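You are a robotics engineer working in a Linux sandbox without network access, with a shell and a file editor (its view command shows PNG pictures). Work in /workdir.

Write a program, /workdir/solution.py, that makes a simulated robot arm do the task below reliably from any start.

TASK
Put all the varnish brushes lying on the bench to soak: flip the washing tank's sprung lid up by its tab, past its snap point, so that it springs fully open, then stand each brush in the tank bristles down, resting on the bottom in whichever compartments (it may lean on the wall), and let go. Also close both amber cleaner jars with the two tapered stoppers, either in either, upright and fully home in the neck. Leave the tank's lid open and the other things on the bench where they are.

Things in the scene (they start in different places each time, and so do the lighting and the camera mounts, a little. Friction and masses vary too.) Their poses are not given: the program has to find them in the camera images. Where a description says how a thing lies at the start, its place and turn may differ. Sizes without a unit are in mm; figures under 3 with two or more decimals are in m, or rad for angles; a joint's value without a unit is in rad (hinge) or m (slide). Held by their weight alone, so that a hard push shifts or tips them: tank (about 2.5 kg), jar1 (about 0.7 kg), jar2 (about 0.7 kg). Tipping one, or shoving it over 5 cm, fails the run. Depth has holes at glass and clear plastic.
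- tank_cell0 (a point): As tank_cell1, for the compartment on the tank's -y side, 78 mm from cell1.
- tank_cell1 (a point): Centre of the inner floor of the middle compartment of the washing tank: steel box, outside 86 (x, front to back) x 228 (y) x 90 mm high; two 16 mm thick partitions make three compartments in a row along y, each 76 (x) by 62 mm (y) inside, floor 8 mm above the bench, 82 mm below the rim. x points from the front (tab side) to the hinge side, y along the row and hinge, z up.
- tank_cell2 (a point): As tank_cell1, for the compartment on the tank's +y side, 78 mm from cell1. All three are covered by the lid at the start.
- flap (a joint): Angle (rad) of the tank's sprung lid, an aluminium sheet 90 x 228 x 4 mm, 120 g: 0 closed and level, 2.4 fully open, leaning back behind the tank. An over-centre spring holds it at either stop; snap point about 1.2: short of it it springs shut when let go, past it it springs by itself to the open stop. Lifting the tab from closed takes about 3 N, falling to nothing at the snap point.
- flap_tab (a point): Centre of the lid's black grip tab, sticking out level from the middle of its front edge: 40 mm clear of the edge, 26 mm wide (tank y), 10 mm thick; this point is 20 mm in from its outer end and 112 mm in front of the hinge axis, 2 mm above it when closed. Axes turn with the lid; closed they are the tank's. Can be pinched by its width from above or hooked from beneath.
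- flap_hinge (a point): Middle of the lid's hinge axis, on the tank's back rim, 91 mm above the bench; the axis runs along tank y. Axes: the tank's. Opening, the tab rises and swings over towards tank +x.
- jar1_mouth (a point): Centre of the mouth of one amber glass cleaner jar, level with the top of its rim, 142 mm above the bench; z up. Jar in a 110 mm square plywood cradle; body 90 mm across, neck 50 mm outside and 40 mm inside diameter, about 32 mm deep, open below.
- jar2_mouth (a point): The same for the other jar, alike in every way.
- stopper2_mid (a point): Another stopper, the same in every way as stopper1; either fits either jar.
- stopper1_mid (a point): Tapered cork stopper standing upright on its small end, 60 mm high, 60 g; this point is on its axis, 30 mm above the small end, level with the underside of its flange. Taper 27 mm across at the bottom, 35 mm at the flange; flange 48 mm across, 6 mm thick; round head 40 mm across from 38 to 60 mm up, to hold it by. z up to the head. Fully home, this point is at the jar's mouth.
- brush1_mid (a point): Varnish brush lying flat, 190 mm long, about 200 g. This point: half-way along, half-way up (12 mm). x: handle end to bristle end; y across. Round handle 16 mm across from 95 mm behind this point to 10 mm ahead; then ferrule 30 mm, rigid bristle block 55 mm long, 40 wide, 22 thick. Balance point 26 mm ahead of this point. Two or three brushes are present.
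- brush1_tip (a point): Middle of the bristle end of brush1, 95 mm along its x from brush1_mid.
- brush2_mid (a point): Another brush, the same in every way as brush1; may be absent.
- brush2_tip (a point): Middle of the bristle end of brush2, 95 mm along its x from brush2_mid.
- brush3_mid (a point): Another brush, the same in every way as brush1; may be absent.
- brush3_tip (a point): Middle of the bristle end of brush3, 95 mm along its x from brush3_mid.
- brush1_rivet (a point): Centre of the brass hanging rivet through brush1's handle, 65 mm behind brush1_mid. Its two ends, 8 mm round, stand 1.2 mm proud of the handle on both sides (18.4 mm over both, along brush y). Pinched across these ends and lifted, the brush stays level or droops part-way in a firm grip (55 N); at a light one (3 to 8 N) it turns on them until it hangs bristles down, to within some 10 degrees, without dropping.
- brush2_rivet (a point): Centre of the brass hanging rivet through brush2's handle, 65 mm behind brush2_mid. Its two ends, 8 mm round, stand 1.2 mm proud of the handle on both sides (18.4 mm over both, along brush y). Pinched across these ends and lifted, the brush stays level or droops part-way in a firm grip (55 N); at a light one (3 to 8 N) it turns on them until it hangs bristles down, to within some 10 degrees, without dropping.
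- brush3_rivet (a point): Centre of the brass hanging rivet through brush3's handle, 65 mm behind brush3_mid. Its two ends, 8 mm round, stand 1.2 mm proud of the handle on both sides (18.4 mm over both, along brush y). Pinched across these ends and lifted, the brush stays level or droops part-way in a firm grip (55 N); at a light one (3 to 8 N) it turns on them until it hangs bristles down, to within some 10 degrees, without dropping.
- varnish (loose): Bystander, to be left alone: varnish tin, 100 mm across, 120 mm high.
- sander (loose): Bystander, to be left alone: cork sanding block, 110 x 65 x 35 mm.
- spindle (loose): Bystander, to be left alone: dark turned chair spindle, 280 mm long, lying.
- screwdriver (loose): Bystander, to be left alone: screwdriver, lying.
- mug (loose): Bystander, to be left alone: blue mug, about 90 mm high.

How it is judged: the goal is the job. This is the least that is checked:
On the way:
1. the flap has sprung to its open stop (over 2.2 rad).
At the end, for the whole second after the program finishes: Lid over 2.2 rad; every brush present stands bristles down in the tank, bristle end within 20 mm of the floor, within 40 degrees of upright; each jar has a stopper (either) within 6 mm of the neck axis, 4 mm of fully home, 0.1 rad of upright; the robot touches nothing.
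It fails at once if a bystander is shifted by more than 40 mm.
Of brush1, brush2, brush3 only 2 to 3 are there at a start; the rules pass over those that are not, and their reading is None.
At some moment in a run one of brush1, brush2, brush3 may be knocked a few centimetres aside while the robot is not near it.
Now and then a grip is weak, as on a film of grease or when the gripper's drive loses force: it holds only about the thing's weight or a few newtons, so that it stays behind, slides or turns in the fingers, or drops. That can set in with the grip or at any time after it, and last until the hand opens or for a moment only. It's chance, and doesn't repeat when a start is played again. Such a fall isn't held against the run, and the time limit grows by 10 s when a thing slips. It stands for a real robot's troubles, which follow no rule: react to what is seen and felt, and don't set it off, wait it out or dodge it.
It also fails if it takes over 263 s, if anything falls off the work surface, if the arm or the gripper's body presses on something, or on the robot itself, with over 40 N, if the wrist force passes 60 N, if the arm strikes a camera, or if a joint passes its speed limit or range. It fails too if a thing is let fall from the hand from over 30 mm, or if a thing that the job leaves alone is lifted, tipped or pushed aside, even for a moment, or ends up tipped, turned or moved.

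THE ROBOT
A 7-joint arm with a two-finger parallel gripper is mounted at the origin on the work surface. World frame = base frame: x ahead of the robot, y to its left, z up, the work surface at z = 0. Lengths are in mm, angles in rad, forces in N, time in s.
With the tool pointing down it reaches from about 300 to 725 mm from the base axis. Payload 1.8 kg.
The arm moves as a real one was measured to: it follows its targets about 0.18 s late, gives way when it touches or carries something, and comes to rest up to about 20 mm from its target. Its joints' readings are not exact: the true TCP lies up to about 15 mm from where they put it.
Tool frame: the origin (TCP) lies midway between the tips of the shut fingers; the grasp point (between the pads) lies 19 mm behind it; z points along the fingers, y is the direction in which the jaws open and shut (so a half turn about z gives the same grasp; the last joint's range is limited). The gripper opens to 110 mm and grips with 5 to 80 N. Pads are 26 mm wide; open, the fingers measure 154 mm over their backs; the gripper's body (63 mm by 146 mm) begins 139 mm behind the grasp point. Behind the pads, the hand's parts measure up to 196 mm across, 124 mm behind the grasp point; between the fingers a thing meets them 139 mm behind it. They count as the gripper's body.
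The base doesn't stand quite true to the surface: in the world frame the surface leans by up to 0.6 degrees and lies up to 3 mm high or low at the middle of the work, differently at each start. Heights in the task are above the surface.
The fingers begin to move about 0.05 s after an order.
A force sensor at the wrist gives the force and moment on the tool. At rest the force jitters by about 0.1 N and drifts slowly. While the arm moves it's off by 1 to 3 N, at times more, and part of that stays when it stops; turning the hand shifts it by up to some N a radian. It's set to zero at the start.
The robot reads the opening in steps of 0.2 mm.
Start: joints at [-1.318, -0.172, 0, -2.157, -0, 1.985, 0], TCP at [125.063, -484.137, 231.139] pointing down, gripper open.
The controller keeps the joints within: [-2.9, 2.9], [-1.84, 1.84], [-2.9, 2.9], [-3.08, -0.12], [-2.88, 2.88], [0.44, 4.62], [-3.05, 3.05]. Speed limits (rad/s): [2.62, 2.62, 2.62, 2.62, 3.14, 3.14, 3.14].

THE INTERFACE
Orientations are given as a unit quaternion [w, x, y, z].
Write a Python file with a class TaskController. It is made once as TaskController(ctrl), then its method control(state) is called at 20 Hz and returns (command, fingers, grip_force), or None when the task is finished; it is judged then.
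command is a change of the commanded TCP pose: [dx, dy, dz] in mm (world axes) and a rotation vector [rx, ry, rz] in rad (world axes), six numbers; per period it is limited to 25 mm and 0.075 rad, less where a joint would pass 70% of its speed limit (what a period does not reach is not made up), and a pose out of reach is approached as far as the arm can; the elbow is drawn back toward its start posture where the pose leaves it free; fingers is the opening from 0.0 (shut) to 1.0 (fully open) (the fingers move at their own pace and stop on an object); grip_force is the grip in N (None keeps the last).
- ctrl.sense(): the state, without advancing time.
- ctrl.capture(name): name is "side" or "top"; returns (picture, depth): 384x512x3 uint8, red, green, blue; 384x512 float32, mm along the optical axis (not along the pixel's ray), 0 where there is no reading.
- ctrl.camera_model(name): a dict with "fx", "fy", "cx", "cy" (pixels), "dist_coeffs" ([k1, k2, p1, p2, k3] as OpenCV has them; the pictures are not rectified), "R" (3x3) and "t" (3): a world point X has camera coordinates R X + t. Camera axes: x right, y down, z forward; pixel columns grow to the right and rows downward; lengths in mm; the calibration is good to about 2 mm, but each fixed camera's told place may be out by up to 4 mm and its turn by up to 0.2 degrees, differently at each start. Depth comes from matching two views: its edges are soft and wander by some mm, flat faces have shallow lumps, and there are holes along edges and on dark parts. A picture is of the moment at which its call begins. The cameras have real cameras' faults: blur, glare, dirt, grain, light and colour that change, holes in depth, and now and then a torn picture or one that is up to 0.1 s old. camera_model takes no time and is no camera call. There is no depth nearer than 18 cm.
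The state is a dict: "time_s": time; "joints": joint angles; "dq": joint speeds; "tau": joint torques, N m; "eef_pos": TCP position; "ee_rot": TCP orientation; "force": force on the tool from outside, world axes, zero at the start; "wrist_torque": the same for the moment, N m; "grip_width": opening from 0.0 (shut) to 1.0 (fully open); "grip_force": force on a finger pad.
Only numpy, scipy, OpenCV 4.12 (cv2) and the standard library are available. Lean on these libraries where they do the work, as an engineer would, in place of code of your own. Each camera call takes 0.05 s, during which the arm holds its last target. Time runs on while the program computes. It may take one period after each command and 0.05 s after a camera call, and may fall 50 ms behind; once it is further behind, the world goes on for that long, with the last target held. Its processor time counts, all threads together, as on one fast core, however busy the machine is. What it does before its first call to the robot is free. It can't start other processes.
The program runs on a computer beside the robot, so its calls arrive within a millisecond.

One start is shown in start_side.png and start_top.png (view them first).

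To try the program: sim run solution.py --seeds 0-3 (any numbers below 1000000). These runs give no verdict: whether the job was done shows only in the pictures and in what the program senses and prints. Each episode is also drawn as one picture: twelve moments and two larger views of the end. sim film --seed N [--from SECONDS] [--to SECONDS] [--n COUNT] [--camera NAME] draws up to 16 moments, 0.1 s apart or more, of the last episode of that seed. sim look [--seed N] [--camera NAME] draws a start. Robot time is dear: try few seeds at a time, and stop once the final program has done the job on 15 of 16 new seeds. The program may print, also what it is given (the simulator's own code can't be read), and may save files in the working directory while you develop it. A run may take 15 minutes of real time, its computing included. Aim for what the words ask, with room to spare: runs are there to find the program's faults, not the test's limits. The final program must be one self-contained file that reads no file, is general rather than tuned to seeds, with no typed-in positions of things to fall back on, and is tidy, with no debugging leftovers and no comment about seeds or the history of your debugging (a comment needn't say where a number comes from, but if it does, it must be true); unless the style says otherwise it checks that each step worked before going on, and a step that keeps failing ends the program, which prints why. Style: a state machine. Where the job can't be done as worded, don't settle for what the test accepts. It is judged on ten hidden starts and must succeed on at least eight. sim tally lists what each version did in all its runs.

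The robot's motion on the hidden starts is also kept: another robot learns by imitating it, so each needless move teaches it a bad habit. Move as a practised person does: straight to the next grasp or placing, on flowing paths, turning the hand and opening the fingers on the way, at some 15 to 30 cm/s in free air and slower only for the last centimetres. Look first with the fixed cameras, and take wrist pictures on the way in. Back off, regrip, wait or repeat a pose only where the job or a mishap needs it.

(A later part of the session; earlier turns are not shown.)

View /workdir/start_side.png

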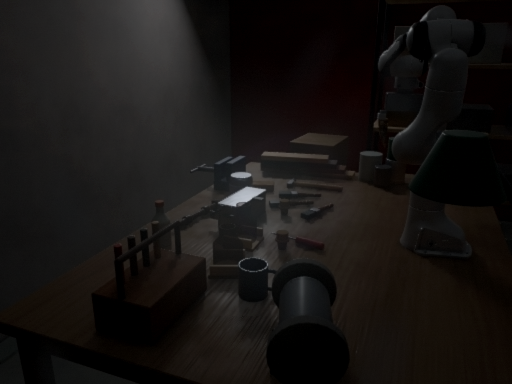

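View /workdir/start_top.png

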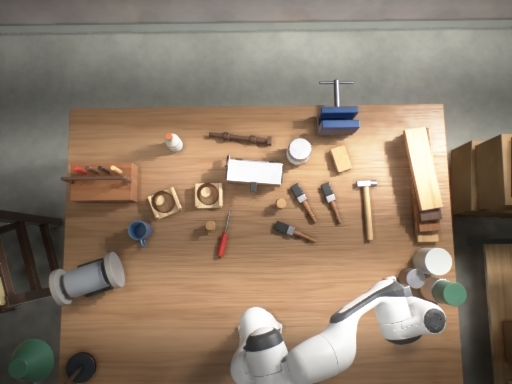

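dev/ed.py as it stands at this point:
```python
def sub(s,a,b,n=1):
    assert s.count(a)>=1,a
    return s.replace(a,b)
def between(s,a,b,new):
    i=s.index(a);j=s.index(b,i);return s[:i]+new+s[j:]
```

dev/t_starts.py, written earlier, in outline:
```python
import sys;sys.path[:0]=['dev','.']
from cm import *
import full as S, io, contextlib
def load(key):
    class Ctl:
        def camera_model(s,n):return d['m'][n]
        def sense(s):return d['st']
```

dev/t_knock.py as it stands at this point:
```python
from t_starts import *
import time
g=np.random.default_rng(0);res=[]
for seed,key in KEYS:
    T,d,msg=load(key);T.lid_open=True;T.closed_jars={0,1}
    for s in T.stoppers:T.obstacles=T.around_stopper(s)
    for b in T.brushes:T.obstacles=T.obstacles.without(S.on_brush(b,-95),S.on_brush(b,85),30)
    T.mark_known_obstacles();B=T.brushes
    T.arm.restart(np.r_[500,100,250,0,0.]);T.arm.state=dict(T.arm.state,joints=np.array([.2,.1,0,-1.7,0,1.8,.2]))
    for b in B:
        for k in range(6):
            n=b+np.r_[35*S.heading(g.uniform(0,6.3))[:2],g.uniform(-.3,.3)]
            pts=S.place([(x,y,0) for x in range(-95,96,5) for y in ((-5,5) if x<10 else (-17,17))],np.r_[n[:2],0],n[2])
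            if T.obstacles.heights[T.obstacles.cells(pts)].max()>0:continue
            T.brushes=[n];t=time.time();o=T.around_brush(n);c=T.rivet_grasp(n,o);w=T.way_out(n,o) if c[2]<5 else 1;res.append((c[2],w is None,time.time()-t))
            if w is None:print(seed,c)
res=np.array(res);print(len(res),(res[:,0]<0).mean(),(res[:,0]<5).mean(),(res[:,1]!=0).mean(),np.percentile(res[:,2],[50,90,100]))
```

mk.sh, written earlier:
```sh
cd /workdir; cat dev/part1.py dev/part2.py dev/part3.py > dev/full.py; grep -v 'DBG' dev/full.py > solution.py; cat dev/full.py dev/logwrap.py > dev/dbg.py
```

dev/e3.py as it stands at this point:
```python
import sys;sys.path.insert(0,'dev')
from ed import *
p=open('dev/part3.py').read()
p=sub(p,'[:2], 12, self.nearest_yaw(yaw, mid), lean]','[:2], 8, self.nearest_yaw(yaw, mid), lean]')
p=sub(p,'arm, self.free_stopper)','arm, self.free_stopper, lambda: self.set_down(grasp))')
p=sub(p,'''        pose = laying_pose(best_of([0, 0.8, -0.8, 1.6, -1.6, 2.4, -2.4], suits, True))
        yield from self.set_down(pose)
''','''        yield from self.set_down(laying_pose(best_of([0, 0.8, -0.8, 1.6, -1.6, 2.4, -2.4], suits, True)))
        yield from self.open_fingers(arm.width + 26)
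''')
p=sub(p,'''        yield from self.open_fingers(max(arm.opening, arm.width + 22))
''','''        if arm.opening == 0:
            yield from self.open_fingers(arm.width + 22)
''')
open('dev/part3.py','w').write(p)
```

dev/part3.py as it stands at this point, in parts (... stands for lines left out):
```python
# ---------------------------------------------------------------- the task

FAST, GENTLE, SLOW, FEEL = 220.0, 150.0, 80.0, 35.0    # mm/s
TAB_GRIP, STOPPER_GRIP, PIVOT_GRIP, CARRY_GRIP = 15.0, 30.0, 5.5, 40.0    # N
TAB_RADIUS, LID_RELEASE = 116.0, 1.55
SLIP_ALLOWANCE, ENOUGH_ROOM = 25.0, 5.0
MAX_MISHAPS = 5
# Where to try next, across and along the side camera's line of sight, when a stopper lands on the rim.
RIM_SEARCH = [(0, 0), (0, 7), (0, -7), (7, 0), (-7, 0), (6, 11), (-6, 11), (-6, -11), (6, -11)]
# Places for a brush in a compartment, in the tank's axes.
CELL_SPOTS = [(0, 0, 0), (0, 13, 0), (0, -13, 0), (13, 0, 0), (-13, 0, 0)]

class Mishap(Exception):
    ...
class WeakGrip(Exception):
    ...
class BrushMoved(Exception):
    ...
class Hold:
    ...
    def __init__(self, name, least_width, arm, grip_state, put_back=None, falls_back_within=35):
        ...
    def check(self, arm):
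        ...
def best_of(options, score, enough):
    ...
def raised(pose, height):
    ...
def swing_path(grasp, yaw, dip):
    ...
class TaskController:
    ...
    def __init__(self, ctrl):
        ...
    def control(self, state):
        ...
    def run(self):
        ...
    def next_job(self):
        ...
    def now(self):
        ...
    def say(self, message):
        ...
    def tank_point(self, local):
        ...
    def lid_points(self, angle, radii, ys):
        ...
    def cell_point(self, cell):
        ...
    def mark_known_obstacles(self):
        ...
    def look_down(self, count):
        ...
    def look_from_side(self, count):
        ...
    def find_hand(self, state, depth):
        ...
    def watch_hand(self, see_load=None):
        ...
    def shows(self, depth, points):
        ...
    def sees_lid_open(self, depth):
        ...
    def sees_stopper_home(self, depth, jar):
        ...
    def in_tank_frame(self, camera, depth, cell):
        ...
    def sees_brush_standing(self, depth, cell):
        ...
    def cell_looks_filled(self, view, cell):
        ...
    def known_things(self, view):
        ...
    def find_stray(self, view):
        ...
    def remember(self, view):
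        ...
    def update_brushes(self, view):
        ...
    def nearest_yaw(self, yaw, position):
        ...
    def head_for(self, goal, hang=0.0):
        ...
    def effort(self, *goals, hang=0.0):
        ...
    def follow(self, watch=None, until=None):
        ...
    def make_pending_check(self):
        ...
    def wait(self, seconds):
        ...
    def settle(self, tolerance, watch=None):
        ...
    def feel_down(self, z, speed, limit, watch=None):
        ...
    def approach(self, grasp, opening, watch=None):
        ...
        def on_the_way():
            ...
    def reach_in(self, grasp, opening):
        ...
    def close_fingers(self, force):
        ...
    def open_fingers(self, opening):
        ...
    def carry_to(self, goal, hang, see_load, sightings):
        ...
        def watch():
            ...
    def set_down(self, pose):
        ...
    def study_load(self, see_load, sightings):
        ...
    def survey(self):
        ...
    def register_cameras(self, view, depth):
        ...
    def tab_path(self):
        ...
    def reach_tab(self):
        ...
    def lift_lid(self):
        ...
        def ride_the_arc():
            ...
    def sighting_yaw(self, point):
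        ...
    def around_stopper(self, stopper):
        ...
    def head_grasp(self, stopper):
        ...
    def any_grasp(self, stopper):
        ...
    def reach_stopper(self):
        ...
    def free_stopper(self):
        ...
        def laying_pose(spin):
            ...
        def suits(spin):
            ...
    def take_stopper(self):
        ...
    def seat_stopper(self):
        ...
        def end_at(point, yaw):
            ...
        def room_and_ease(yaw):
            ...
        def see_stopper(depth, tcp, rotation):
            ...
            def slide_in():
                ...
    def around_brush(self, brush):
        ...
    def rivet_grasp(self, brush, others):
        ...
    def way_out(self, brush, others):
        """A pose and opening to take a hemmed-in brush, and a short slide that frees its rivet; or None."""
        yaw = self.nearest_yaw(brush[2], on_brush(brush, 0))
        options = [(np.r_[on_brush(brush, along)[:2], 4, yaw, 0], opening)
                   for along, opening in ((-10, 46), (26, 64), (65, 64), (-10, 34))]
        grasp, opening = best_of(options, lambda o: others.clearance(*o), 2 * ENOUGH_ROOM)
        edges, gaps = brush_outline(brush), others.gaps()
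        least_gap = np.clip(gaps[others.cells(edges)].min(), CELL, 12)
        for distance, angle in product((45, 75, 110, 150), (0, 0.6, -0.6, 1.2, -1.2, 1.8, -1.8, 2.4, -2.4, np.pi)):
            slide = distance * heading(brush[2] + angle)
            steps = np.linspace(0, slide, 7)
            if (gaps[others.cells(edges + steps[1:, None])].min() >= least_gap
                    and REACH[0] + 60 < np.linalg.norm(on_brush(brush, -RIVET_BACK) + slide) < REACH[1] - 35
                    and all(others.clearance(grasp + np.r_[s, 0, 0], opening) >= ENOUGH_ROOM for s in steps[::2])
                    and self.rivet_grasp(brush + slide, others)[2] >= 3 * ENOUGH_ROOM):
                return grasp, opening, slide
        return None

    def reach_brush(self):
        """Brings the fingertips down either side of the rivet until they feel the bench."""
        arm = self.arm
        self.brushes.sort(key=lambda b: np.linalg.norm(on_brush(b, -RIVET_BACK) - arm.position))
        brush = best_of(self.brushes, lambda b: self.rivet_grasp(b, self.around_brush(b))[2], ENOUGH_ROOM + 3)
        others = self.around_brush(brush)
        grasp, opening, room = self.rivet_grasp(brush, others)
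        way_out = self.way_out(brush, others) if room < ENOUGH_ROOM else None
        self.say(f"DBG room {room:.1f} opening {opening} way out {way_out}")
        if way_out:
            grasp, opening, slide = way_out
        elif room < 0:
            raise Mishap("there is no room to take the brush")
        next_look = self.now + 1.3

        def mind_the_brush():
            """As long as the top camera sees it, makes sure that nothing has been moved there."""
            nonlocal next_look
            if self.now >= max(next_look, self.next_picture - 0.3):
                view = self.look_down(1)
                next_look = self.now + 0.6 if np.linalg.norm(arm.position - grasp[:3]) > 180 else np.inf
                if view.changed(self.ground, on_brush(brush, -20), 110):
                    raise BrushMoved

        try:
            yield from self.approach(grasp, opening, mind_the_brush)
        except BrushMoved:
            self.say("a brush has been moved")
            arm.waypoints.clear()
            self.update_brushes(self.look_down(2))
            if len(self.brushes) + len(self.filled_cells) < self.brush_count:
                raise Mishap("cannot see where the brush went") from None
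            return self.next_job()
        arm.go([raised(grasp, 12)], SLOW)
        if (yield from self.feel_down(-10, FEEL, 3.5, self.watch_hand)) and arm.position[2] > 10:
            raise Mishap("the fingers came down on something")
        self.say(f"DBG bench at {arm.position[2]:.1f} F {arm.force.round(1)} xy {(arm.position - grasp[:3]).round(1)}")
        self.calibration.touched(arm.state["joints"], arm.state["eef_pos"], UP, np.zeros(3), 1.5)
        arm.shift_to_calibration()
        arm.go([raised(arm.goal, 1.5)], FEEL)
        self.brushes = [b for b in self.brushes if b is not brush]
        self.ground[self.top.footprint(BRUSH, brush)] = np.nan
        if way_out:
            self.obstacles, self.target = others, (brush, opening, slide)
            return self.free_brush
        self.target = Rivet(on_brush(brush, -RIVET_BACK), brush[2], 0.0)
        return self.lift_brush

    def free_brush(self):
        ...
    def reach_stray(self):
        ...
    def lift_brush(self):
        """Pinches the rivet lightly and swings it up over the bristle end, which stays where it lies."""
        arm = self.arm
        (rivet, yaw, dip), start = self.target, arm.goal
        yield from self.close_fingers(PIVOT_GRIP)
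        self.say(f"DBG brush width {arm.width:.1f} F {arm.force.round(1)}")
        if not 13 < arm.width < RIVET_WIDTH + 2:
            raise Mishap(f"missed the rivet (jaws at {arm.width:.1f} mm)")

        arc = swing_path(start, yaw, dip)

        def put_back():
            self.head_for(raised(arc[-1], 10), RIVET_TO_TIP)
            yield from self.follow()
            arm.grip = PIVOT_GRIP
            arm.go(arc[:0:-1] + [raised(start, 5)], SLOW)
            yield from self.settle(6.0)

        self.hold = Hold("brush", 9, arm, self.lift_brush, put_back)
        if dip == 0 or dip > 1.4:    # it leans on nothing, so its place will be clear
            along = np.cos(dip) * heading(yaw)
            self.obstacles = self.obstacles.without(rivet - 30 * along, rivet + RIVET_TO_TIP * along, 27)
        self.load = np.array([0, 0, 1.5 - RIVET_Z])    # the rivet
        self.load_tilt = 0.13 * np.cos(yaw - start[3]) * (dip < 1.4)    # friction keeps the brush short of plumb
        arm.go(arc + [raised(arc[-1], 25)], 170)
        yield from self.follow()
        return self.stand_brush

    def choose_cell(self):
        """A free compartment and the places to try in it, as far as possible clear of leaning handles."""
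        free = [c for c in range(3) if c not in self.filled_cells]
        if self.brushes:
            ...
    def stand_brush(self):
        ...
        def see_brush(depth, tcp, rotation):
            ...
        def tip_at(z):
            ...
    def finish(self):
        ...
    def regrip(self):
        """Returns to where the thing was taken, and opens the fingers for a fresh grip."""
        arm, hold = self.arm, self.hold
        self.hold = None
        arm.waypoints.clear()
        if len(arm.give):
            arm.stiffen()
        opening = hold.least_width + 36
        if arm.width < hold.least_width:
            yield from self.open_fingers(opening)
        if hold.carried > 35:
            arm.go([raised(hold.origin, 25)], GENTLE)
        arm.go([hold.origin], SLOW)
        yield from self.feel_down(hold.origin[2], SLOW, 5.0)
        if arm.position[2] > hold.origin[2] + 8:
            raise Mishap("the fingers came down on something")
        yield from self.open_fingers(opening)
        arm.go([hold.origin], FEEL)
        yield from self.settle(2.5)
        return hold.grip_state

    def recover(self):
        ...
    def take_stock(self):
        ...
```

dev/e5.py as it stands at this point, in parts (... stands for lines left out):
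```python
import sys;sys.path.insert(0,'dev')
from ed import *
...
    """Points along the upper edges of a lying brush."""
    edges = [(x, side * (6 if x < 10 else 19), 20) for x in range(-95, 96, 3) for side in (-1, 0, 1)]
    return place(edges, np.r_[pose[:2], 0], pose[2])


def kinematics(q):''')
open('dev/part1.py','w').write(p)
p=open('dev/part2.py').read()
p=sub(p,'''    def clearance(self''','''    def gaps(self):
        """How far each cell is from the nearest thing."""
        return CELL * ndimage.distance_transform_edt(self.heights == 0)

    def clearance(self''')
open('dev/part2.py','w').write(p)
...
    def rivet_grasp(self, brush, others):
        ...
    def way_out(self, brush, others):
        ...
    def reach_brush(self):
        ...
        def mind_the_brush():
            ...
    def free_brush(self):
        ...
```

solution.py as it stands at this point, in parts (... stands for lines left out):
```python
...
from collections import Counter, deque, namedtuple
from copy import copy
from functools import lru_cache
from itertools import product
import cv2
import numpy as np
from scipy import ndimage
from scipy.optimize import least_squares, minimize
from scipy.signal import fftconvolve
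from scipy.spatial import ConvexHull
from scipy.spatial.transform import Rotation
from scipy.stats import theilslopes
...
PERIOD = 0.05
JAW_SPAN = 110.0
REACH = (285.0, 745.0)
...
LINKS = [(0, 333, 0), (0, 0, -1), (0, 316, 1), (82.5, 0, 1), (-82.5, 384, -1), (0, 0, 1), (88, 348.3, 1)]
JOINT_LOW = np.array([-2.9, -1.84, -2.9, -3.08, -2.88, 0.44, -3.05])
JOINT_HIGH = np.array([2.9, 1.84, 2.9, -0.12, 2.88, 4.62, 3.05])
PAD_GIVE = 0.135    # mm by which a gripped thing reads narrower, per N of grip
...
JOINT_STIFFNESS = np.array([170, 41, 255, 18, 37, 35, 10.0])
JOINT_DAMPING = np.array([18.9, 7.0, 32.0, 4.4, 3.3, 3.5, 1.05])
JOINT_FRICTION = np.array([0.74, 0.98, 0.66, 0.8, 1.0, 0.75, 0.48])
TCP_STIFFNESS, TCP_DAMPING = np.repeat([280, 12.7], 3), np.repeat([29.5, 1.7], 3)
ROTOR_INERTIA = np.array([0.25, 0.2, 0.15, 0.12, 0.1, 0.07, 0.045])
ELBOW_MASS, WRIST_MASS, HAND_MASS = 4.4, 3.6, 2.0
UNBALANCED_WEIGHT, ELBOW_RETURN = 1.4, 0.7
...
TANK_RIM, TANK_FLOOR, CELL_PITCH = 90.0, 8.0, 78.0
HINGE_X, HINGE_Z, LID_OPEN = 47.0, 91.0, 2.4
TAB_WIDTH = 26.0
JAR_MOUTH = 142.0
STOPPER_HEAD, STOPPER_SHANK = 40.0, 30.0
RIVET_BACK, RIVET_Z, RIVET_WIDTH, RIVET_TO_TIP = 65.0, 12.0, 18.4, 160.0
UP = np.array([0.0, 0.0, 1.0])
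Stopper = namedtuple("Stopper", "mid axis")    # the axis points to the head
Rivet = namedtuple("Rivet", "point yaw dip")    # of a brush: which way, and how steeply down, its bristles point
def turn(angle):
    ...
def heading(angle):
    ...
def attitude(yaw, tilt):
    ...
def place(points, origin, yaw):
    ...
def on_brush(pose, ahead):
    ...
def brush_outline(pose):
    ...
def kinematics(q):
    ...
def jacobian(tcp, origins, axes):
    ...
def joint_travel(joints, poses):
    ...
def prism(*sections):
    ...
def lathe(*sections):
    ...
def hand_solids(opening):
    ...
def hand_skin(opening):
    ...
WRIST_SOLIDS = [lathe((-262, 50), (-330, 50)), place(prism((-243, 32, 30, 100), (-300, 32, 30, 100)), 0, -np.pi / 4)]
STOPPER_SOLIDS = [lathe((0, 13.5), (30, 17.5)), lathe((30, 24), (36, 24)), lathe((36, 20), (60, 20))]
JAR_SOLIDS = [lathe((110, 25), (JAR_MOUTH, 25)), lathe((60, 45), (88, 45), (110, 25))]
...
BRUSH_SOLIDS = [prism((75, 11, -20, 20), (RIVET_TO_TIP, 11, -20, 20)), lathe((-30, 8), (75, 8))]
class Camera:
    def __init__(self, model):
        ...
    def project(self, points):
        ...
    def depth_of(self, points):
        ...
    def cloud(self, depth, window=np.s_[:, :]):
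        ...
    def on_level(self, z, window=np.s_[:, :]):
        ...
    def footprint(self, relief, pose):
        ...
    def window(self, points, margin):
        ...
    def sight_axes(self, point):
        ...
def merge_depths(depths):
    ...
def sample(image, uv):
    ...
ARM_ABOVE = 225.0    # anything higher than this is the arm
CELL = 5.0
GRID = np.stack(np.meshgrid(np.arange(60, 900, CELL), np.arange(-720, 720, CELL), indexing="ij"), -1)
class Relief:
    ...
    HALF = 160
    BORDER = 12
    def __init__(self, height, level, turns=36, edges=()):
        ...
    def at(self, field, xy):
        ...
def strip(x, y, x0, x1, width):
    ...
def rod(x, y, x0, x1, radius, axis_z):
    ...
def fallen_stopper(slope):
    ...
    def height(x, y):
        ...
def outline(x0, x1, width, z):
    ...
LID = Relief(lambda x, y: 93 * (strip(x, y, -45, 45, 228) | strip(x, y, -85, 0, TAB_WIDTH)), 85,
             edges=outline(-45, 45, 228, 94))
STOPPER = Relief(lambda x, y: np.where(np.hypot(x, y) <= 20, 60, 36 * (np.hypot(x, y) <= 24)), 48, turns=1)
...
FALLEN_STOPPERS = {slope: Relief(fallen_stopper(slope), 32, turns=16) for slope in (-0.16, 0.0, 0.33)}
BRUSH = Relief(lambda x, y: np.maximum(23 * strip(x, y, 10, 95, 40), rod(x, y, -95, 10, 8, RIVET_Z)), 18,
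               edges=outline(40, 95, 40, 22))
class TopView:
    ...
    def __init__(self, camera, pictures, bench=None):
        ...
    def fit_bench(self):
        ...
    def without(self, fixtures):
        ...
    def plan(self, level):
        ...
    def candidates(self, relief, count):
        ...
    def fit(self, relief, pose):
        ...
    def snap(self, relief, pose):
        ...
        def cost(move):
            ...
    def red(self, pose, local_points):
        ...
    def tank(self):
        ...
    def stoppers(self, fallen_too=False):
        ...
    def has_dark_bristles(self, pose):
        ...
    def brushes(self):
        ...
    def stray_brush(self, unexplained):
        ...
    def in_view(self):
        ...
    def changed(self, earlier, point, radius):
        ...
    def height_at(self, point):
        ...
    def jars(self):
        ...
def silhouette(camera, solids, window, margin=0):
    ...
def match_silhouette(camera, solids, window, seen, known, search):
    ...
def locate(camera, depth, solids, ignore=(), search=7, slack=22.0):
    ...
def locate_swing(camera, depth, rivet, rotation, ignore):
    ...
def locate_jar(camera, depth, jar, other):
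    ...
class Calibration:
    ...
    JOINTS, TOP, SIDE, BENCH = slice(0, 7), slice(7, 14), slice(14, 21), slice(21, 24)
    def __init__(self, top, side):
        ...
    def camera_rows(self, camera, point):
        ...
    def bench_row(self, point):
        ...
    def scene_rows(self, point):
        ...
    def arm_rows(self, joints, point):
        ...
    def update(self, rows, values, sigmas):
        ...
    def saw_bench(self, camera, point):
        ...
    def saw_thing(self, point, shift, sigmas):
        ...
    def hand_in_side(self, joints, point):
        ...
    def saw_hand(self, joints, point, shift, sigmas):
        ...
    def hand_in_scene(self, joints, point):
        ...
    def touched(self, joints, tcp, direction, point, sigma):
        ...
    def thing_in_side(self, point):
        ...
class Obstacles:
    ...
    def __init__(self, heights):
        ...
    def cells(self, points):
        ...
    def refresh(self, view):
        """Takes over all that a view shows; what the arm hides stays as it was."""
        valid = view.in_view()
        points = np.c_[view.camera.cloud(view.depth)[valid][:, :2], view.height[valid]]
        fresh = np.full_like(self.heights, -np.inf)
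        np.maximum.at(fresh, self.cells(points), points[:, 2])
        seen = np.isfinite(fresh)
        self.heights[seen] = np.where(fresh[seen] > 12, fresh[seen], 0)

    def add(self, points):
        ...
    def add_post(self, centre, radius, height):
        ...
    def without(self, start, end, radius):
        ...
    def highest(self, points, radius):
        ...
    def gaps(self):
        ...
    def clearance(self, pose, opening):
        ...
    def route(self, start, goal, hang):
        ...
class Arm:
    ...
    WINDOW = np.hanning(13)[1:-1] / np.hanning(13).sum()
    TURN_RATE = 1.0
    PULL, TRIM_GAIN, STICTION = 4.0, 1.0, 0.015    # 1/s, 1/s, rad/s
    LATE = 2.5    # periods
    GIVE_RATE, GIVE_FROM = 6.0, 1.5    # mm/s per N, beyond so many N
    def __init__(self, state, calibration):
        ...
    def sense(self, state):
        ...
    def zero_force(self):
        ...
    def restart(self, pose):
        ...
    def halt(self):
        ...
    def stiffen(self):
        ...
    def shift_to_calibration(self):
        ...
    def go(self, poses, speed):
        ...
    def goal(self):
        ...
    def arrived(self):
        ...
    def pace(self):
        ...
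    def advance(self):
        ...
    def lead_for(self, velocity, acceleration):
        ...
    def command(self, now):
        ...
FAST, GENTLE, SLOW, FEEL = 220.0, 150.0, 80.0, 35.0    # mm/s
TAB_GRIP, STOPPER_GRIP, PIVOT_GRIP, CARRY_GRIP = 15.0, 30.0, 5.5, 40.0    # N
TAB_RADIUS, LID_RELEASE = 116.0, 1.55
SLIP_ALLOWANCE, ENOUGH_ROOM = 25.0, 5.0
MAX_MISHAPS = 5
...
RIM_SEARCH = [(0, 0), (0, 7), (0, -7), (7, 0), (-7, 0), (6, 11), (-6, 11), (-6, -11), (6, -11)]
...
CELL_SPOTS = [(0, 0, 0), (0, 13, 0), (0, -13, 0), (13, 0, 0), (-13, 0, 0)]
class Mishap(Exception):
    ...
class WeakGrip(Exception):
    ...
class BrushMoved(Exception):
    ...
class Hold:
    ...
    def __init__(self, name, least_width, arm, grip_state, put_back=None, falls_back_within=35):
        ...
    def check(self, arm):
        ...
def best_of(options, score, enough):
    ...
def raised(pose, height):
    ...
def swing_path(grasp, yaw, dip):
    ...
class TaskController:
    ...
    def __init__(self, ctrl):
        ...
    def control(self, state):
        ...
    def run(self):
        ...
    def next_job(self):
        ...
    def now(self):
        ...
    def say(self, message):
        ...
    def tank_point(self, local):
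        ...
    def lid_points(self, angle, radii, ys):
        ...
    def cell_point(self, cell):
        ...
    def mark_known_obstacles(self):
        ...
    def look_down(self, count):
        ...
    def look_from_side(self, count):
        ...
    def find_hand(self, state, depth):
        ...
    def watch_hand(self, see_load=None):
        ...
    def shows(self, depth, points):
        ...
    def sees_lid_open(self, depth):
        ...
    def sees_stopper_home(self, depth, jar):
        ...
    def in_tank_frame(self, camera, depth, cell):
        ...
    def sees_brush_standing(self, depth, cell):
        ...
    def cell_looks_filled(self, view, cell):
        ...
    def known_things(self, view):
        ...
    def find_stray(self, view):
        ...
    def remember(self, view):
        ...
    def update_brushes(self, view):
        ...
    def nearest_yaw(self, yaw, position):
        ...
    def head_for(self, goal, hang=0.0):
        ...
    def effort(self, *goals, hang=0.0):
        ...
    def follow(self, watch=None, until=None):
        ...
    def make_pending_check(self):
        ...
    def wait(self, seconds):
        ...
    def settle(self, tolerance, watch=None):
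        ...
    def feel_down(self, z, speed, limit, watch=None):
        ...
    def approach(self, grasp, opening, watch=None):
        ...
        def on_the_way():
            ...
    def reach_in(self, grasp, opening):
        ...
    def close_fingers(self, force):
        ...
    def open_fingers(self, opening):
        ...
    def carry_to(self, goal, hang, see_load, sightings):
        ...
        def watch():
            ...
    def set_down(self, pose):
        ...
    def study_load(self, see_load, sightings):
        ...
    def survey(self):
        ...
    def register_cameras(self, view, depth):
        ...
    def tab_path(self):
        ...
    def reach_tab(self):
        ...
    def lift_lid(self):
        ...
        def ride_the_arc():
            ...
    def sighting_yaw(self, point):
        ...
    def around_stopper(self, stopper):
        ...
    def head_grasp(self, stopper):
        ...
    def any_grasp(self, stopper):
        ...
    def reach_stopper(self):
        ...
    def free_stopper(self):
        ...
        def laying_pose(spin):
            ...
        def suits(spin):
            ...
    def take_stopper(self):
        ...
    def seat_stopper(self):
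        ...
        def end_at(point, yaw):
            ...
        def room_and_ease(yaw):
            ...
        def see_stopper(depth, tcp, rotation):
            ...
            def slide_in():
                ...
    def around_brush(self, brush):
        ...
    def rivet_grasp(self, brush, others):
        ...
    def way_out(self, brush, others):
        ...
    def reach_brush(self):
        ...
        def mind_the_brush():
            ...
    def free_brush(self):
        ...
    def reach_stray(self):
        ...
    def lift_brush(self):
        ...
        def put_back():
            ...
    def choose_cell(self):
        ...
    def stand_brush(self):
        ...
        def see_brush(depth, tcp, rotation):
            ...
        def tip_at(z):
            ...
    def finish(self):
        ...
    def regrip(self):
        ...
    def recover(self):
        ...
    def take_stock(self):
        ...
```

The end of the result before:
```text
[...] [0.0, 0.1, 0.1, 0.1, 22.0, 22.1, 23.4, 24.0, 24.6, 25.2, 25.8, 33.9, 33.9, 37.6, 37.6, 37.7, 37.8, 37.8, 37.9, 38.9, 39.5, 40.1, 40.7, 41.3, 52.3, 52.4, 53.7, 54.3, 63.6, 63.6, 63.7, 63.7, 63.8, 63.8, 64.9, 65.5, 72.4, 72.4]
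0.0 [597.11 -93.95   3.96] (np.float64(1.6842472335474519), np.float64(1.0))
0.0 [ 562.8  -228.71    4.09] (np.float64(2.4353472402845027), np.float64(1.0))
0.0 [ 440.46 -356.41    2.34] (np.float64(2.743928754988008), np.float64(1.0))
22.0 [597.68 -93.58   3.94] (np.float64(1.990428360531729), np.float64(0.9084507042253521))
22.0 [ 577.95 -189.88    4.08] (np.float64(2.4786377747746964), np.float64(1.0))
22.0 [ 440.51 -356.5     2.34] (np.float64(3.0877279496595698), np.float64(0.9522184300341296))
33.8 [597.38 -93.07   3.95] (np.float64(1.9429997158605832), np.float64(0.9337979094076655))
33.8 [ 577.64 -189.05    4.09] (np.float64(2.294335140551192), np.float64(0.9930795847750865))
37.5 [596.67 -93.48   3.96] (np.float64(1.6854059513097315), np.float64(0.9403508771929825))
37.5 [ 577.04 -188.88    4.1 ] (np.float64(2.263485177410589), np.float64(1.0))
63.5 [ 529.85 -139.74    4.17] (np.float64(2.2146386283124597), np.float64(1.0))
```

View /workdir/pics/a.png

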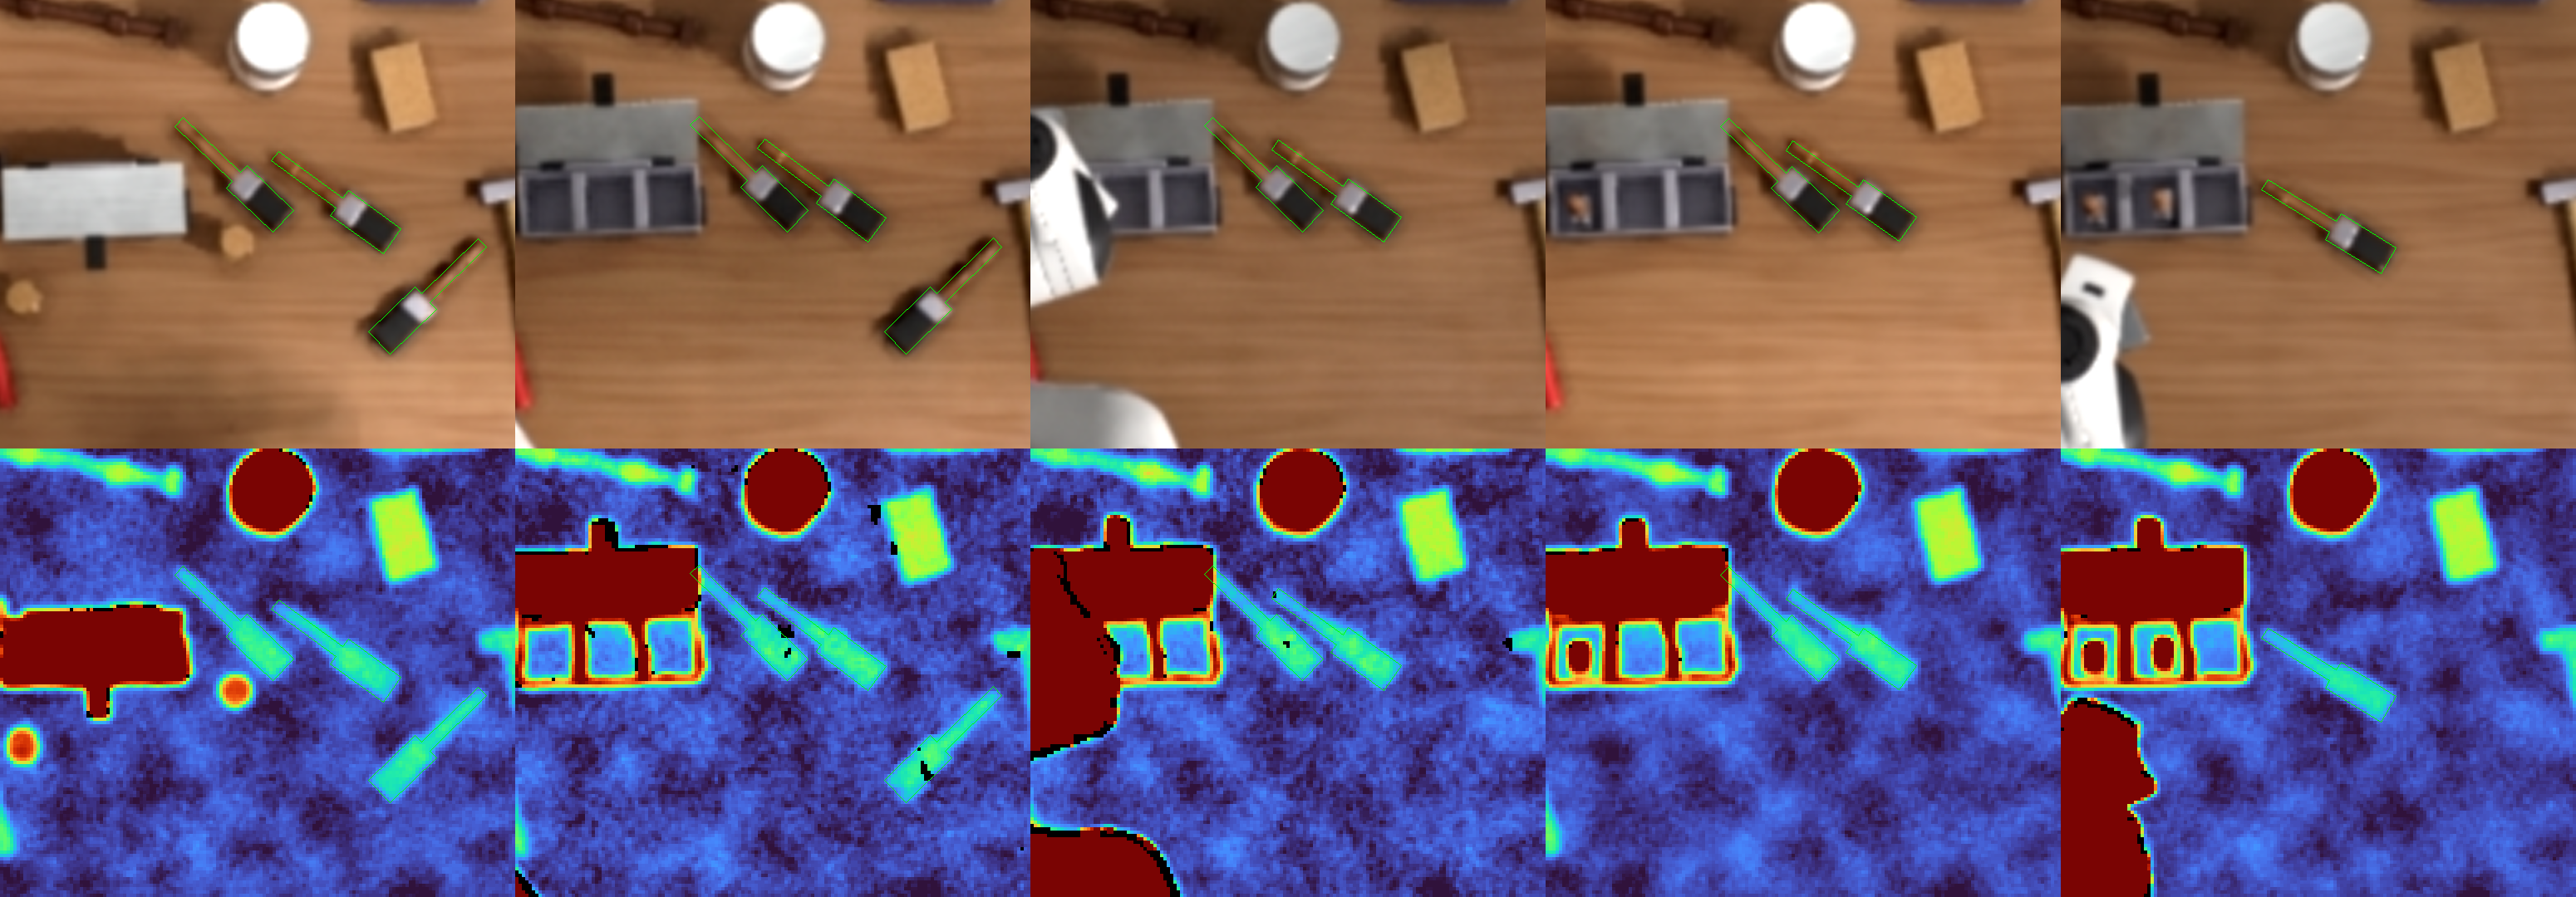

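```bash
cd /workdir && cat > dev/e6.py <<'E'
import sys;sys.path.insert(0,'dev')
from ed import *
p=open('dev/part3.py').read()
p=between(p,'''    def reach_brush(self):''','''        next_look = self.now + 1.3''','''    def choose_brush(self):
        """The nearest brush whose rivet can be got at, else one to slide out: brush, pose, opening, slide or None."""
        ways = []
        for brush in sorted(self.brushes, key=lambda b: np.linalg.norm(on_brush(b, -RIVET_BACK) - self.arm.position)):
            ways.append((brush, *self.rivet_grasp(brush, self.around_brush(brush))))
            if ways[-1][3] >= ENOUGH_ROOM + 3:
                break
        ways.sort(key=lambda way: -way[3])
        *roomiest, room = ways[0]
        self.say(f"DBG room {room:.1f} opening {roomiest[2]}")
        if room < ENOUGH_ROOM:
            for brush, *_ in ways:
                way_out = self.way_out(brush, self.around_brush(brush))
                if way_out:
                    return brush, *way_out
        if room < 0:
            raise Mishap("there is no room to take a brush")
        return *roomiest, None

    def reach_brush(self):
        """Brings the fingertips down either side of the brush until they feel the bench."""
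        arm = self.arm
        brush, grasp, opening, slide = self.choose_brush()
''')
p=sub(p,'''        if way_out:
            self.obstacles, self.target = others, (brush, opening, slide)''','''        if slide is not None:
            self.obstacles, self.target = self.around_brush(brush), (brush, opening, slide)''')
p=sub(p,'((-10, 46), (26, 64), (65, 64), (-10, 34))]','((-10, 46), (26, 64), (65, 64), (-10, 34), (26, 54), (84, 54))]')
p=sub(p,'''            if (gaps[others.cells(edges + steps[1:, None])].min() >= least_gap''','''            if (gaps[others.cells(edges + steps[1 + (distance < 90):, None])].min() >= least_gap''')
p=sub(p,'''        arm.go(arc + [raised(arc[-1], 25)], 170)
        yield from self.follow()
''','''        arm.go(arc + [raised(arc[-1], 25)], 170)
        yield from self.follow(until=lambda: not arm.waypoints or arm.width < SLIPPING_PINCH)
        if arm.width < SLIPPING_PINCH:    # it hangs on by the fingertips, and a firm grip would squeeze it out
            arm.halt()
            arm.go([pose for pose in arc[:0:-1] if pose[2] < arm.position[2]], GENTLE)
            yield from self.follow()
            raise WeakGrip
''')
p=sub(p,'if not 13 < arm.width < RIVET_WIDTH + 2:','if not SLIPPING_PINCH < arm.width < RIVET_WIDTH + 2:')
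p=sub(p,'SLIP_ALLOWANCE, ENOUGH_ROOM = 25.0, 5.0','SLIP_ALLOWANCE, SLIPPING_PINCH, ENOUGH_ROOM = 25.0, 14.0, 5.0')
p=sub(p,'if hold.carried > 35:\n            arm.go([raised(hold.origin, 25)]','if np.linalg.norm((arm.goal - hold.origin)[:3]) > 45:\n            arm.go([raised(hold.origin, 25)]')
open('dev/part3.py','w').write(p)
E
python dev/e6.py; sh dev/mk.sh; cat > dev/t_way.py <<'E'
from t_starts import *
T,d,msg=load('250_5713');T.lid_open=True;T.closed_jars={0,1};T.filled_cells={2}
C=[c for c in L('data/c250_5713.pkl') if c[0]=='top']
for t in (33.9,37.7):
    cs=[x for x in C if abs(x[1]['time_s']-t)<.3]
    T.update_brushes(S.TopView(T.top,[(x[2],x[3]/16.) for x in cs],T.bench));T.arm=S.Arm(cs[0][1],T.calibration)
    for b in T.brushes:
        o=T.around_brush(b);print(b,[round(float(o.clearance(np.r_[S.on_brush(b,a)[:2],4,b[2],0],w))) for a,w in ((-10, 46), (26, 64), (65, 64), (-10, 34), (26, 54), (84, 54))],T.way_out(b,o))
    print(T.choose_brush())
E
python dev/t_way.py; python dev/t_knock.py;python dev/t_starts.py | grep WAY
```

```text
[597.4  -93.1    3.95] [-7, -11, -9, 0, -10, -6] None
[ 577.61 -189.15    4.09] [-11, 4, 25, -4, 5, 18] None
 33.88 s  DBG room -9.8 opening 32
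454 0.03524229074889868 0.05066079295154185 0.0 [0.01 0.01 0.2 ]
      WAY 205: 0 (-10, 46, array([-38.95,  22.54,   0.  ]), np.float32(11.057251))
      WAY 213: 0 (-10, 46, array([-45.  ,   0.39,   0.  ]), np.float32(16.141659))
      WAY 216: -20 (-10, 46, array([-102.94, -109.1 ,    0.  ]), np.float32(12.394636))
      WAY 225: 4 (65, 64, array([-62.5 , -41.45,   0.  ]), 25.0)
      WAY 227: 3 (-10, 46, array([ 34.82, -28.5 ,   0.  ]), 25.0)
      WAY 101: -14 (26, 64, array([-39.47,  21.62,   0.  ]), np.float32(24.380999))
Traceback (most recent call last):
  File "/workdir/dev/t_way.py", line 9, in <module>
    print(T.choose_brush())
          ~~~~~~~~~~~~~~^^
  File "/workdir/dev/full.py", line 1549, in choose_brush
    raise Mishap("there is no room to take a brush")
full.Mishap: there is no room to take a brush
```

```bash
cd /workdir && cat > dev/t_way2.py <<'E'
from t_starts import *
T,d,msg=load('250_5713');T.lid_open=True;T.closed_jars={0,1};T.filled_cells={2}
C=[c for c in L('data/c250_5713.pkl') if c[0]=='top'];ims=[]
for t in (22,33.9,37.7):
    cs=[x for x in C if abs(x[1]['time_s']-t)<.3]
    T.update_brushes(S.TopView(T.top,[(x[2],x[3]/16.) for x in cs],T.bench));T.arm=S.Arm(cs[0][1],T.calibration)
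    b=min(T.brushes,key=lambda b:abs(b[1]+189));o=T.around_brush(b);im=col(o.heights,o.heights>0,0,100);im[o.cells(S.brush_outline(b))]|=128
    ims.append(cv2.resize(im[50:150,50:150][::-1,::-1],None,fx=5,fy=5,interpolation=0));print(T.way_out(b,o))
cv2.imwrite('pics/a.png',np.hstack(ims))
E
python dev/t_way2.py
```

View /workdir/pics/a.png

```text
None
None
(array([ 539.79, -242.3 ,    4.  ,    0.96,    0.  ]), 64, array([ 25.08, -37.37,   0.  ]))
```

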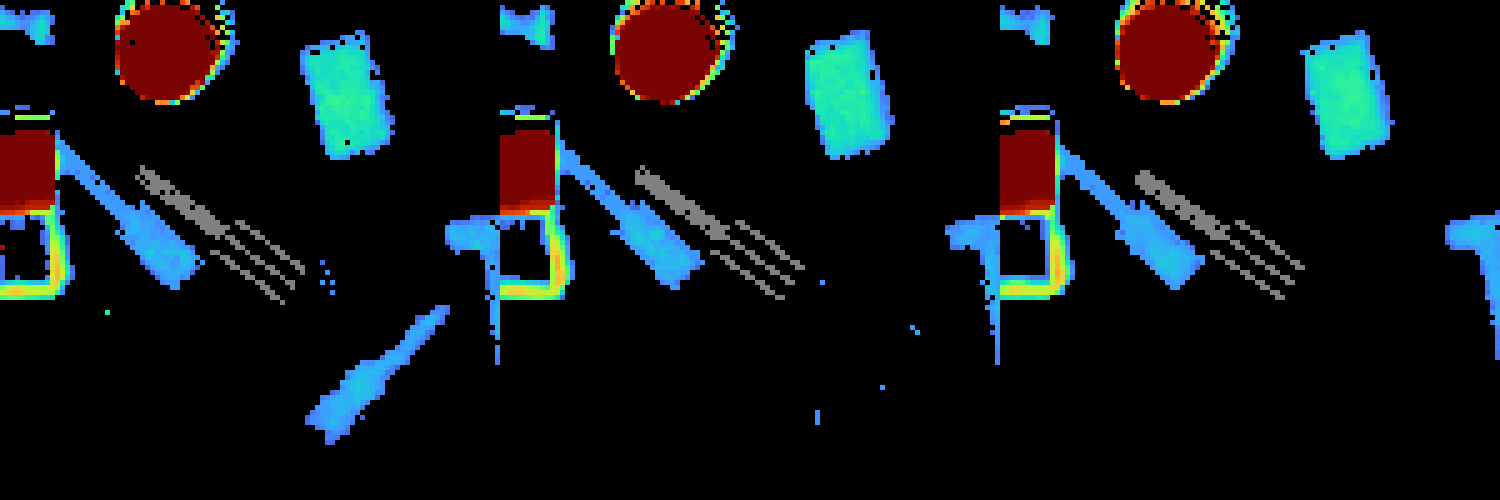

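```bash
cd /workdir && python - <<'E'
import sys;sys.path.insert(0,'dev')
from ed import *
p=open('dev/part2.py').read()
p=sub(p,'''        seen = np.isfinite(fresh)
''','''        # A cell that falls between the pixels is no higher than those around it.
        between = np.isinf(fresh) & (ndimage.uniform_filter(1.0 * np.isfinite(fresh), 3) > 0.4)
        fresh[between] = np.minimum(self.heights, ndimage.maximum_filter(fresh, 3))[between]
        seen = np.isfinite(fresh)
''')
open('dev/part2.py','w').write(p)
E
sh dev/mk.sh; python dev/t_way2.py; python dev/t_way.py | tail -4; python dev/t_starts.py | grep WAY; awk 'length>120' solution.py
cat > dev/t_reach.py <<'E'
from t_starts import *
# whole nominal pose sequence: joint feasibility and room at the jars and the tank
for seed,key in KEYS:
    T,d,msg=load(key);arm=T.arm;poses=[arm.goal]
    def go(p,hang=0):
        poses.extend(T.obstacles.route(arm.goal,p,hang)+[p]);arm.restart(p)
    tp=T.tab_path();y=T.nearest_yaw(T.tank[2],tp[0]);go(np.r_[tp[0],y,0])
    arcc=min(T.obstacles.without(T.tank_point([-80,0,0]),T.tank_point([-30,0,0]),60).clearance(np.r_[p,y,0],62) for p in tp[::3])
    poses+=[np.r_[p,y,0] for p in tp];arm.restart(poses[-1]);T.lid_open=True;T.mark_known_obstacles();cj=[]
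    while T.stoppers:
        s=min(T.stoppers,key=lambda s:np.linalg.norm(s.mid-arm.goal[:3]));go(T.head_grasp(s));T.stoppers=[x for x in T.stoppers if x is not s];T.obstacles=T.around_stopper(s)
        j=max({0,1}-T.closed_jars,key=lambda j:np.linalg.norm(T.jars[j]-arm.goal[:2]));m=np.r_[T.jars[j],142];p=np.r_[m+11*S.UP,T.sighting_yaw(m),0]
        cj.append(round(float(T.obstacles.without(m,m,32).clearance(p,64))));go(p,41);T.closed_jars.add(j);T.mark_known_obstacles()
    ct=[]
    while T.brushes:
        arm.position=arm.goal[:3]
        with contextlib.redirect_stdout(io.StringIO()):
            b,g,o,sl=T.choose_brush();go(g);T.brushes=[x for x in T.brushes if x is not b];T.obstacles=T.around_brush(b)
            if sl is not None:ct.append('slide');b=b+sl;g=T.rivet_grasp(b,T.obstacles)[0];go(g)
            poses+=S.swing_path(g,b[2],0);arm.restart(poses[-1]);c=(2,1,0)[len(T.filled_cells)] if T.brushes else 0
        f=T.cell_point(c);p=np.r_[f[:2],158,T.nearest_yaw(T.tank[2]+np.pi/2,f),0];ct.append(round(float(T.obstacles.clearance(p,46))));go(S.raised(p,110),150);poses.append(p);arm.restart(p);T.filled_cells.add(c);T.mark_known_obstacles()
    print(seed,'travel %.1f'%S.joint_travel(d['st']['joints'],poses),'arc',round(float(arcc)),'jars',cj,'tank',ct,'maxr %.0f maxz %.0f'%(max(np.hypot(*p[:2]) for p in poses),max(p[2] for p in poses)))
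E
python dev/t_reach.py
```

```text
(array([ 539.36, -242.19,    4.  ,    0.94,    0.  ]), 64, array([ -1.6 , -44.97,   0.  ]))
(array([ 539.87, -242.07,    4.  ,   -2.19,    0.  ]), 64, array([ -0.88, -44.99,   0.  ]))
(array([ 539.79, -242.3 ,    4.  ,    0.96,    0.  ]), 64, array([ 25.08, -37.37,   0.  ]))
[596.61 -93.5    3.96] [-9, -11, -7, 0, -8, -5] None
[ 576.97 -188.99    4.1 ] [-11, 5, 25, -4, 5, 25] (array([ 539.79, -242.3 ,    4.  ,    0.96,    0.  ]), 64, array([ 25.08, -37.37,   0.  ]))
 37.60 s  DBG room -11.3 opening 32
(array([ 576.97, -188.99,    4.1 ]), array([ 539.79, -242.3 ,    4.  ,    0.96,    0.  ]), 64, array([ 25.08, -37.37,   0.  ]))
      WAY 205: 0 (-10, 46, array([-38.95,  22.54,   0.  ]), np.float32(11.057251))
      WAY 213: 0 (-10, 46, array([-45.  ,   0.39,   0.  ]), np.float32(16.141659))
      WAY 216: -20 (-10, 46, array([-102.94, -109.1 ,    0.  ]), np.float32(12.394636))
      WAY 225: 4 (65, 64, array([-62.5 , -41.45,   0.  ]), 25.0)
      WAY 227: 3 (-10, 46, array([ 34.82, -28.5 ,   0.  ]), 25.0)
      WAY 101: -14 (26, 64, array([-39.47,  21.62,   0.  ]), np.float32(24.380999))
200: travel 17.7 arc 25 jars [25, 25] tank [25, 25] maxr 682 maxz 315
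201: travel 20.6 arc 25 jars [25, 25] tank [25, 25, 25] maxr 716 maxz 275
202: travel 22.1 arc 25 jars [25, 25] tank [25, 25, 25] maxr 705 maxz 276
203: travel 19.9 arc 25 jars [25, 25] tank [25, 25, 25] maxr 679 maxz 328
204: travel 18.8 arc 25 jars [25, 25] tank [25, 25] maxr 714 maxz 277
205: travel 23.0 arc 25 jars [25, 25] tank [25, 25, 25] maxr 711 maxz 276
206: travel 22.2 arc 25 jars [25, 25] tank [25, 25, 25] maxr 706 maxz 277
207: travel 16.9 arc 25 jars [25, 25] tank [25, 25] maxr 718 maxz 275
208: travel 22.1 arc 25 jars [25, 25] tank [25, 25, 25] maxr 689 maxz 278
209: travel 22.1 arc 25 jars [25, 25] tank [25, 25, 25] maxr 710 maxz 276
210: travel 17.4 arc 25 jars [25, 25] tank [25, 25, 25] maxr 689 maxz 275
211: travel 20.0 arc 25 jars [25, 25] tank [25, 25, 25] maxr 710 maxz 276
212: travel 17.7 arc 25 jars [25, 25] tank [25, 25] maxr 690 maxz 277
213: travel 23.8 arc 25 jars [25, 25] tank [25, 25, 'slide', 25] maxr 711 maxz 276
214: travel 24.1 arc 25 jars [25, 25] tank [25, 25, 25] maxr 708 maxz 275
215: travel 18.8 arc 25 jars [25, 25] tank [25, 25, 25] maxr 709 maxz 278
216: travel 21.0 arc 25 jars [25, 25] tank [25, 25, 'slide', 25] maxr 641 maxz 278
217: travel 16.2 arc 25 jars [25, 25] tank [25, 25] maxr 711 maxz 277
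218: travel 18.1 arc 25 jars [25, 25] tank [25, 25] maxr 715 maxz 278
219: travel 18.6 arc 25 jars [25, 25] tank [25, 25] maxr 689 maxz 276
220: travel 19.8 arc 24 jars [25, 25] tank [25, 25, 25] maxr 705 maxz 278
221: travel 16.2 arc 25 jars [25, 25] tank [25, 25] maxr 708 maxz 277
222: travel 24.0 arc 25 jars [25, 25] tank [25, 25, 25] maxr 674 maxz 276
223: travel 18.0 arc 25 jars [25, 25] tank [25, 25] maxr 724 maxz 296
224: travel 18.7 arc 25 jars [25, 25] tank [25, 25] maxr 689 maxz 276
225: travel 22.5 arc 23 jars [25, 25] tank [25, 25, 'slide', 25] maxr 696 maxz 282
226: travel 17.2 arc 25 jars [25, 25] tank [25, 25] maxr 689 maxz 276
227: travel 26.3 arc 25 jars [25, 25] tank [25, 25, 'slide', 25] maxr 694 maxz 278
228: travel 23.6 arc 25 jars [25, 25] tank [25, 25, 25] maxr 695 maxz 298
229: travel 20.3 arc 25 jars [25, 25] tank [25, 25] maxr 695 maxz 280
101: travel 18.3 arc 25 jars [25, 25] tank [25, 'slide', 25] maxr 719 maxz 277
```

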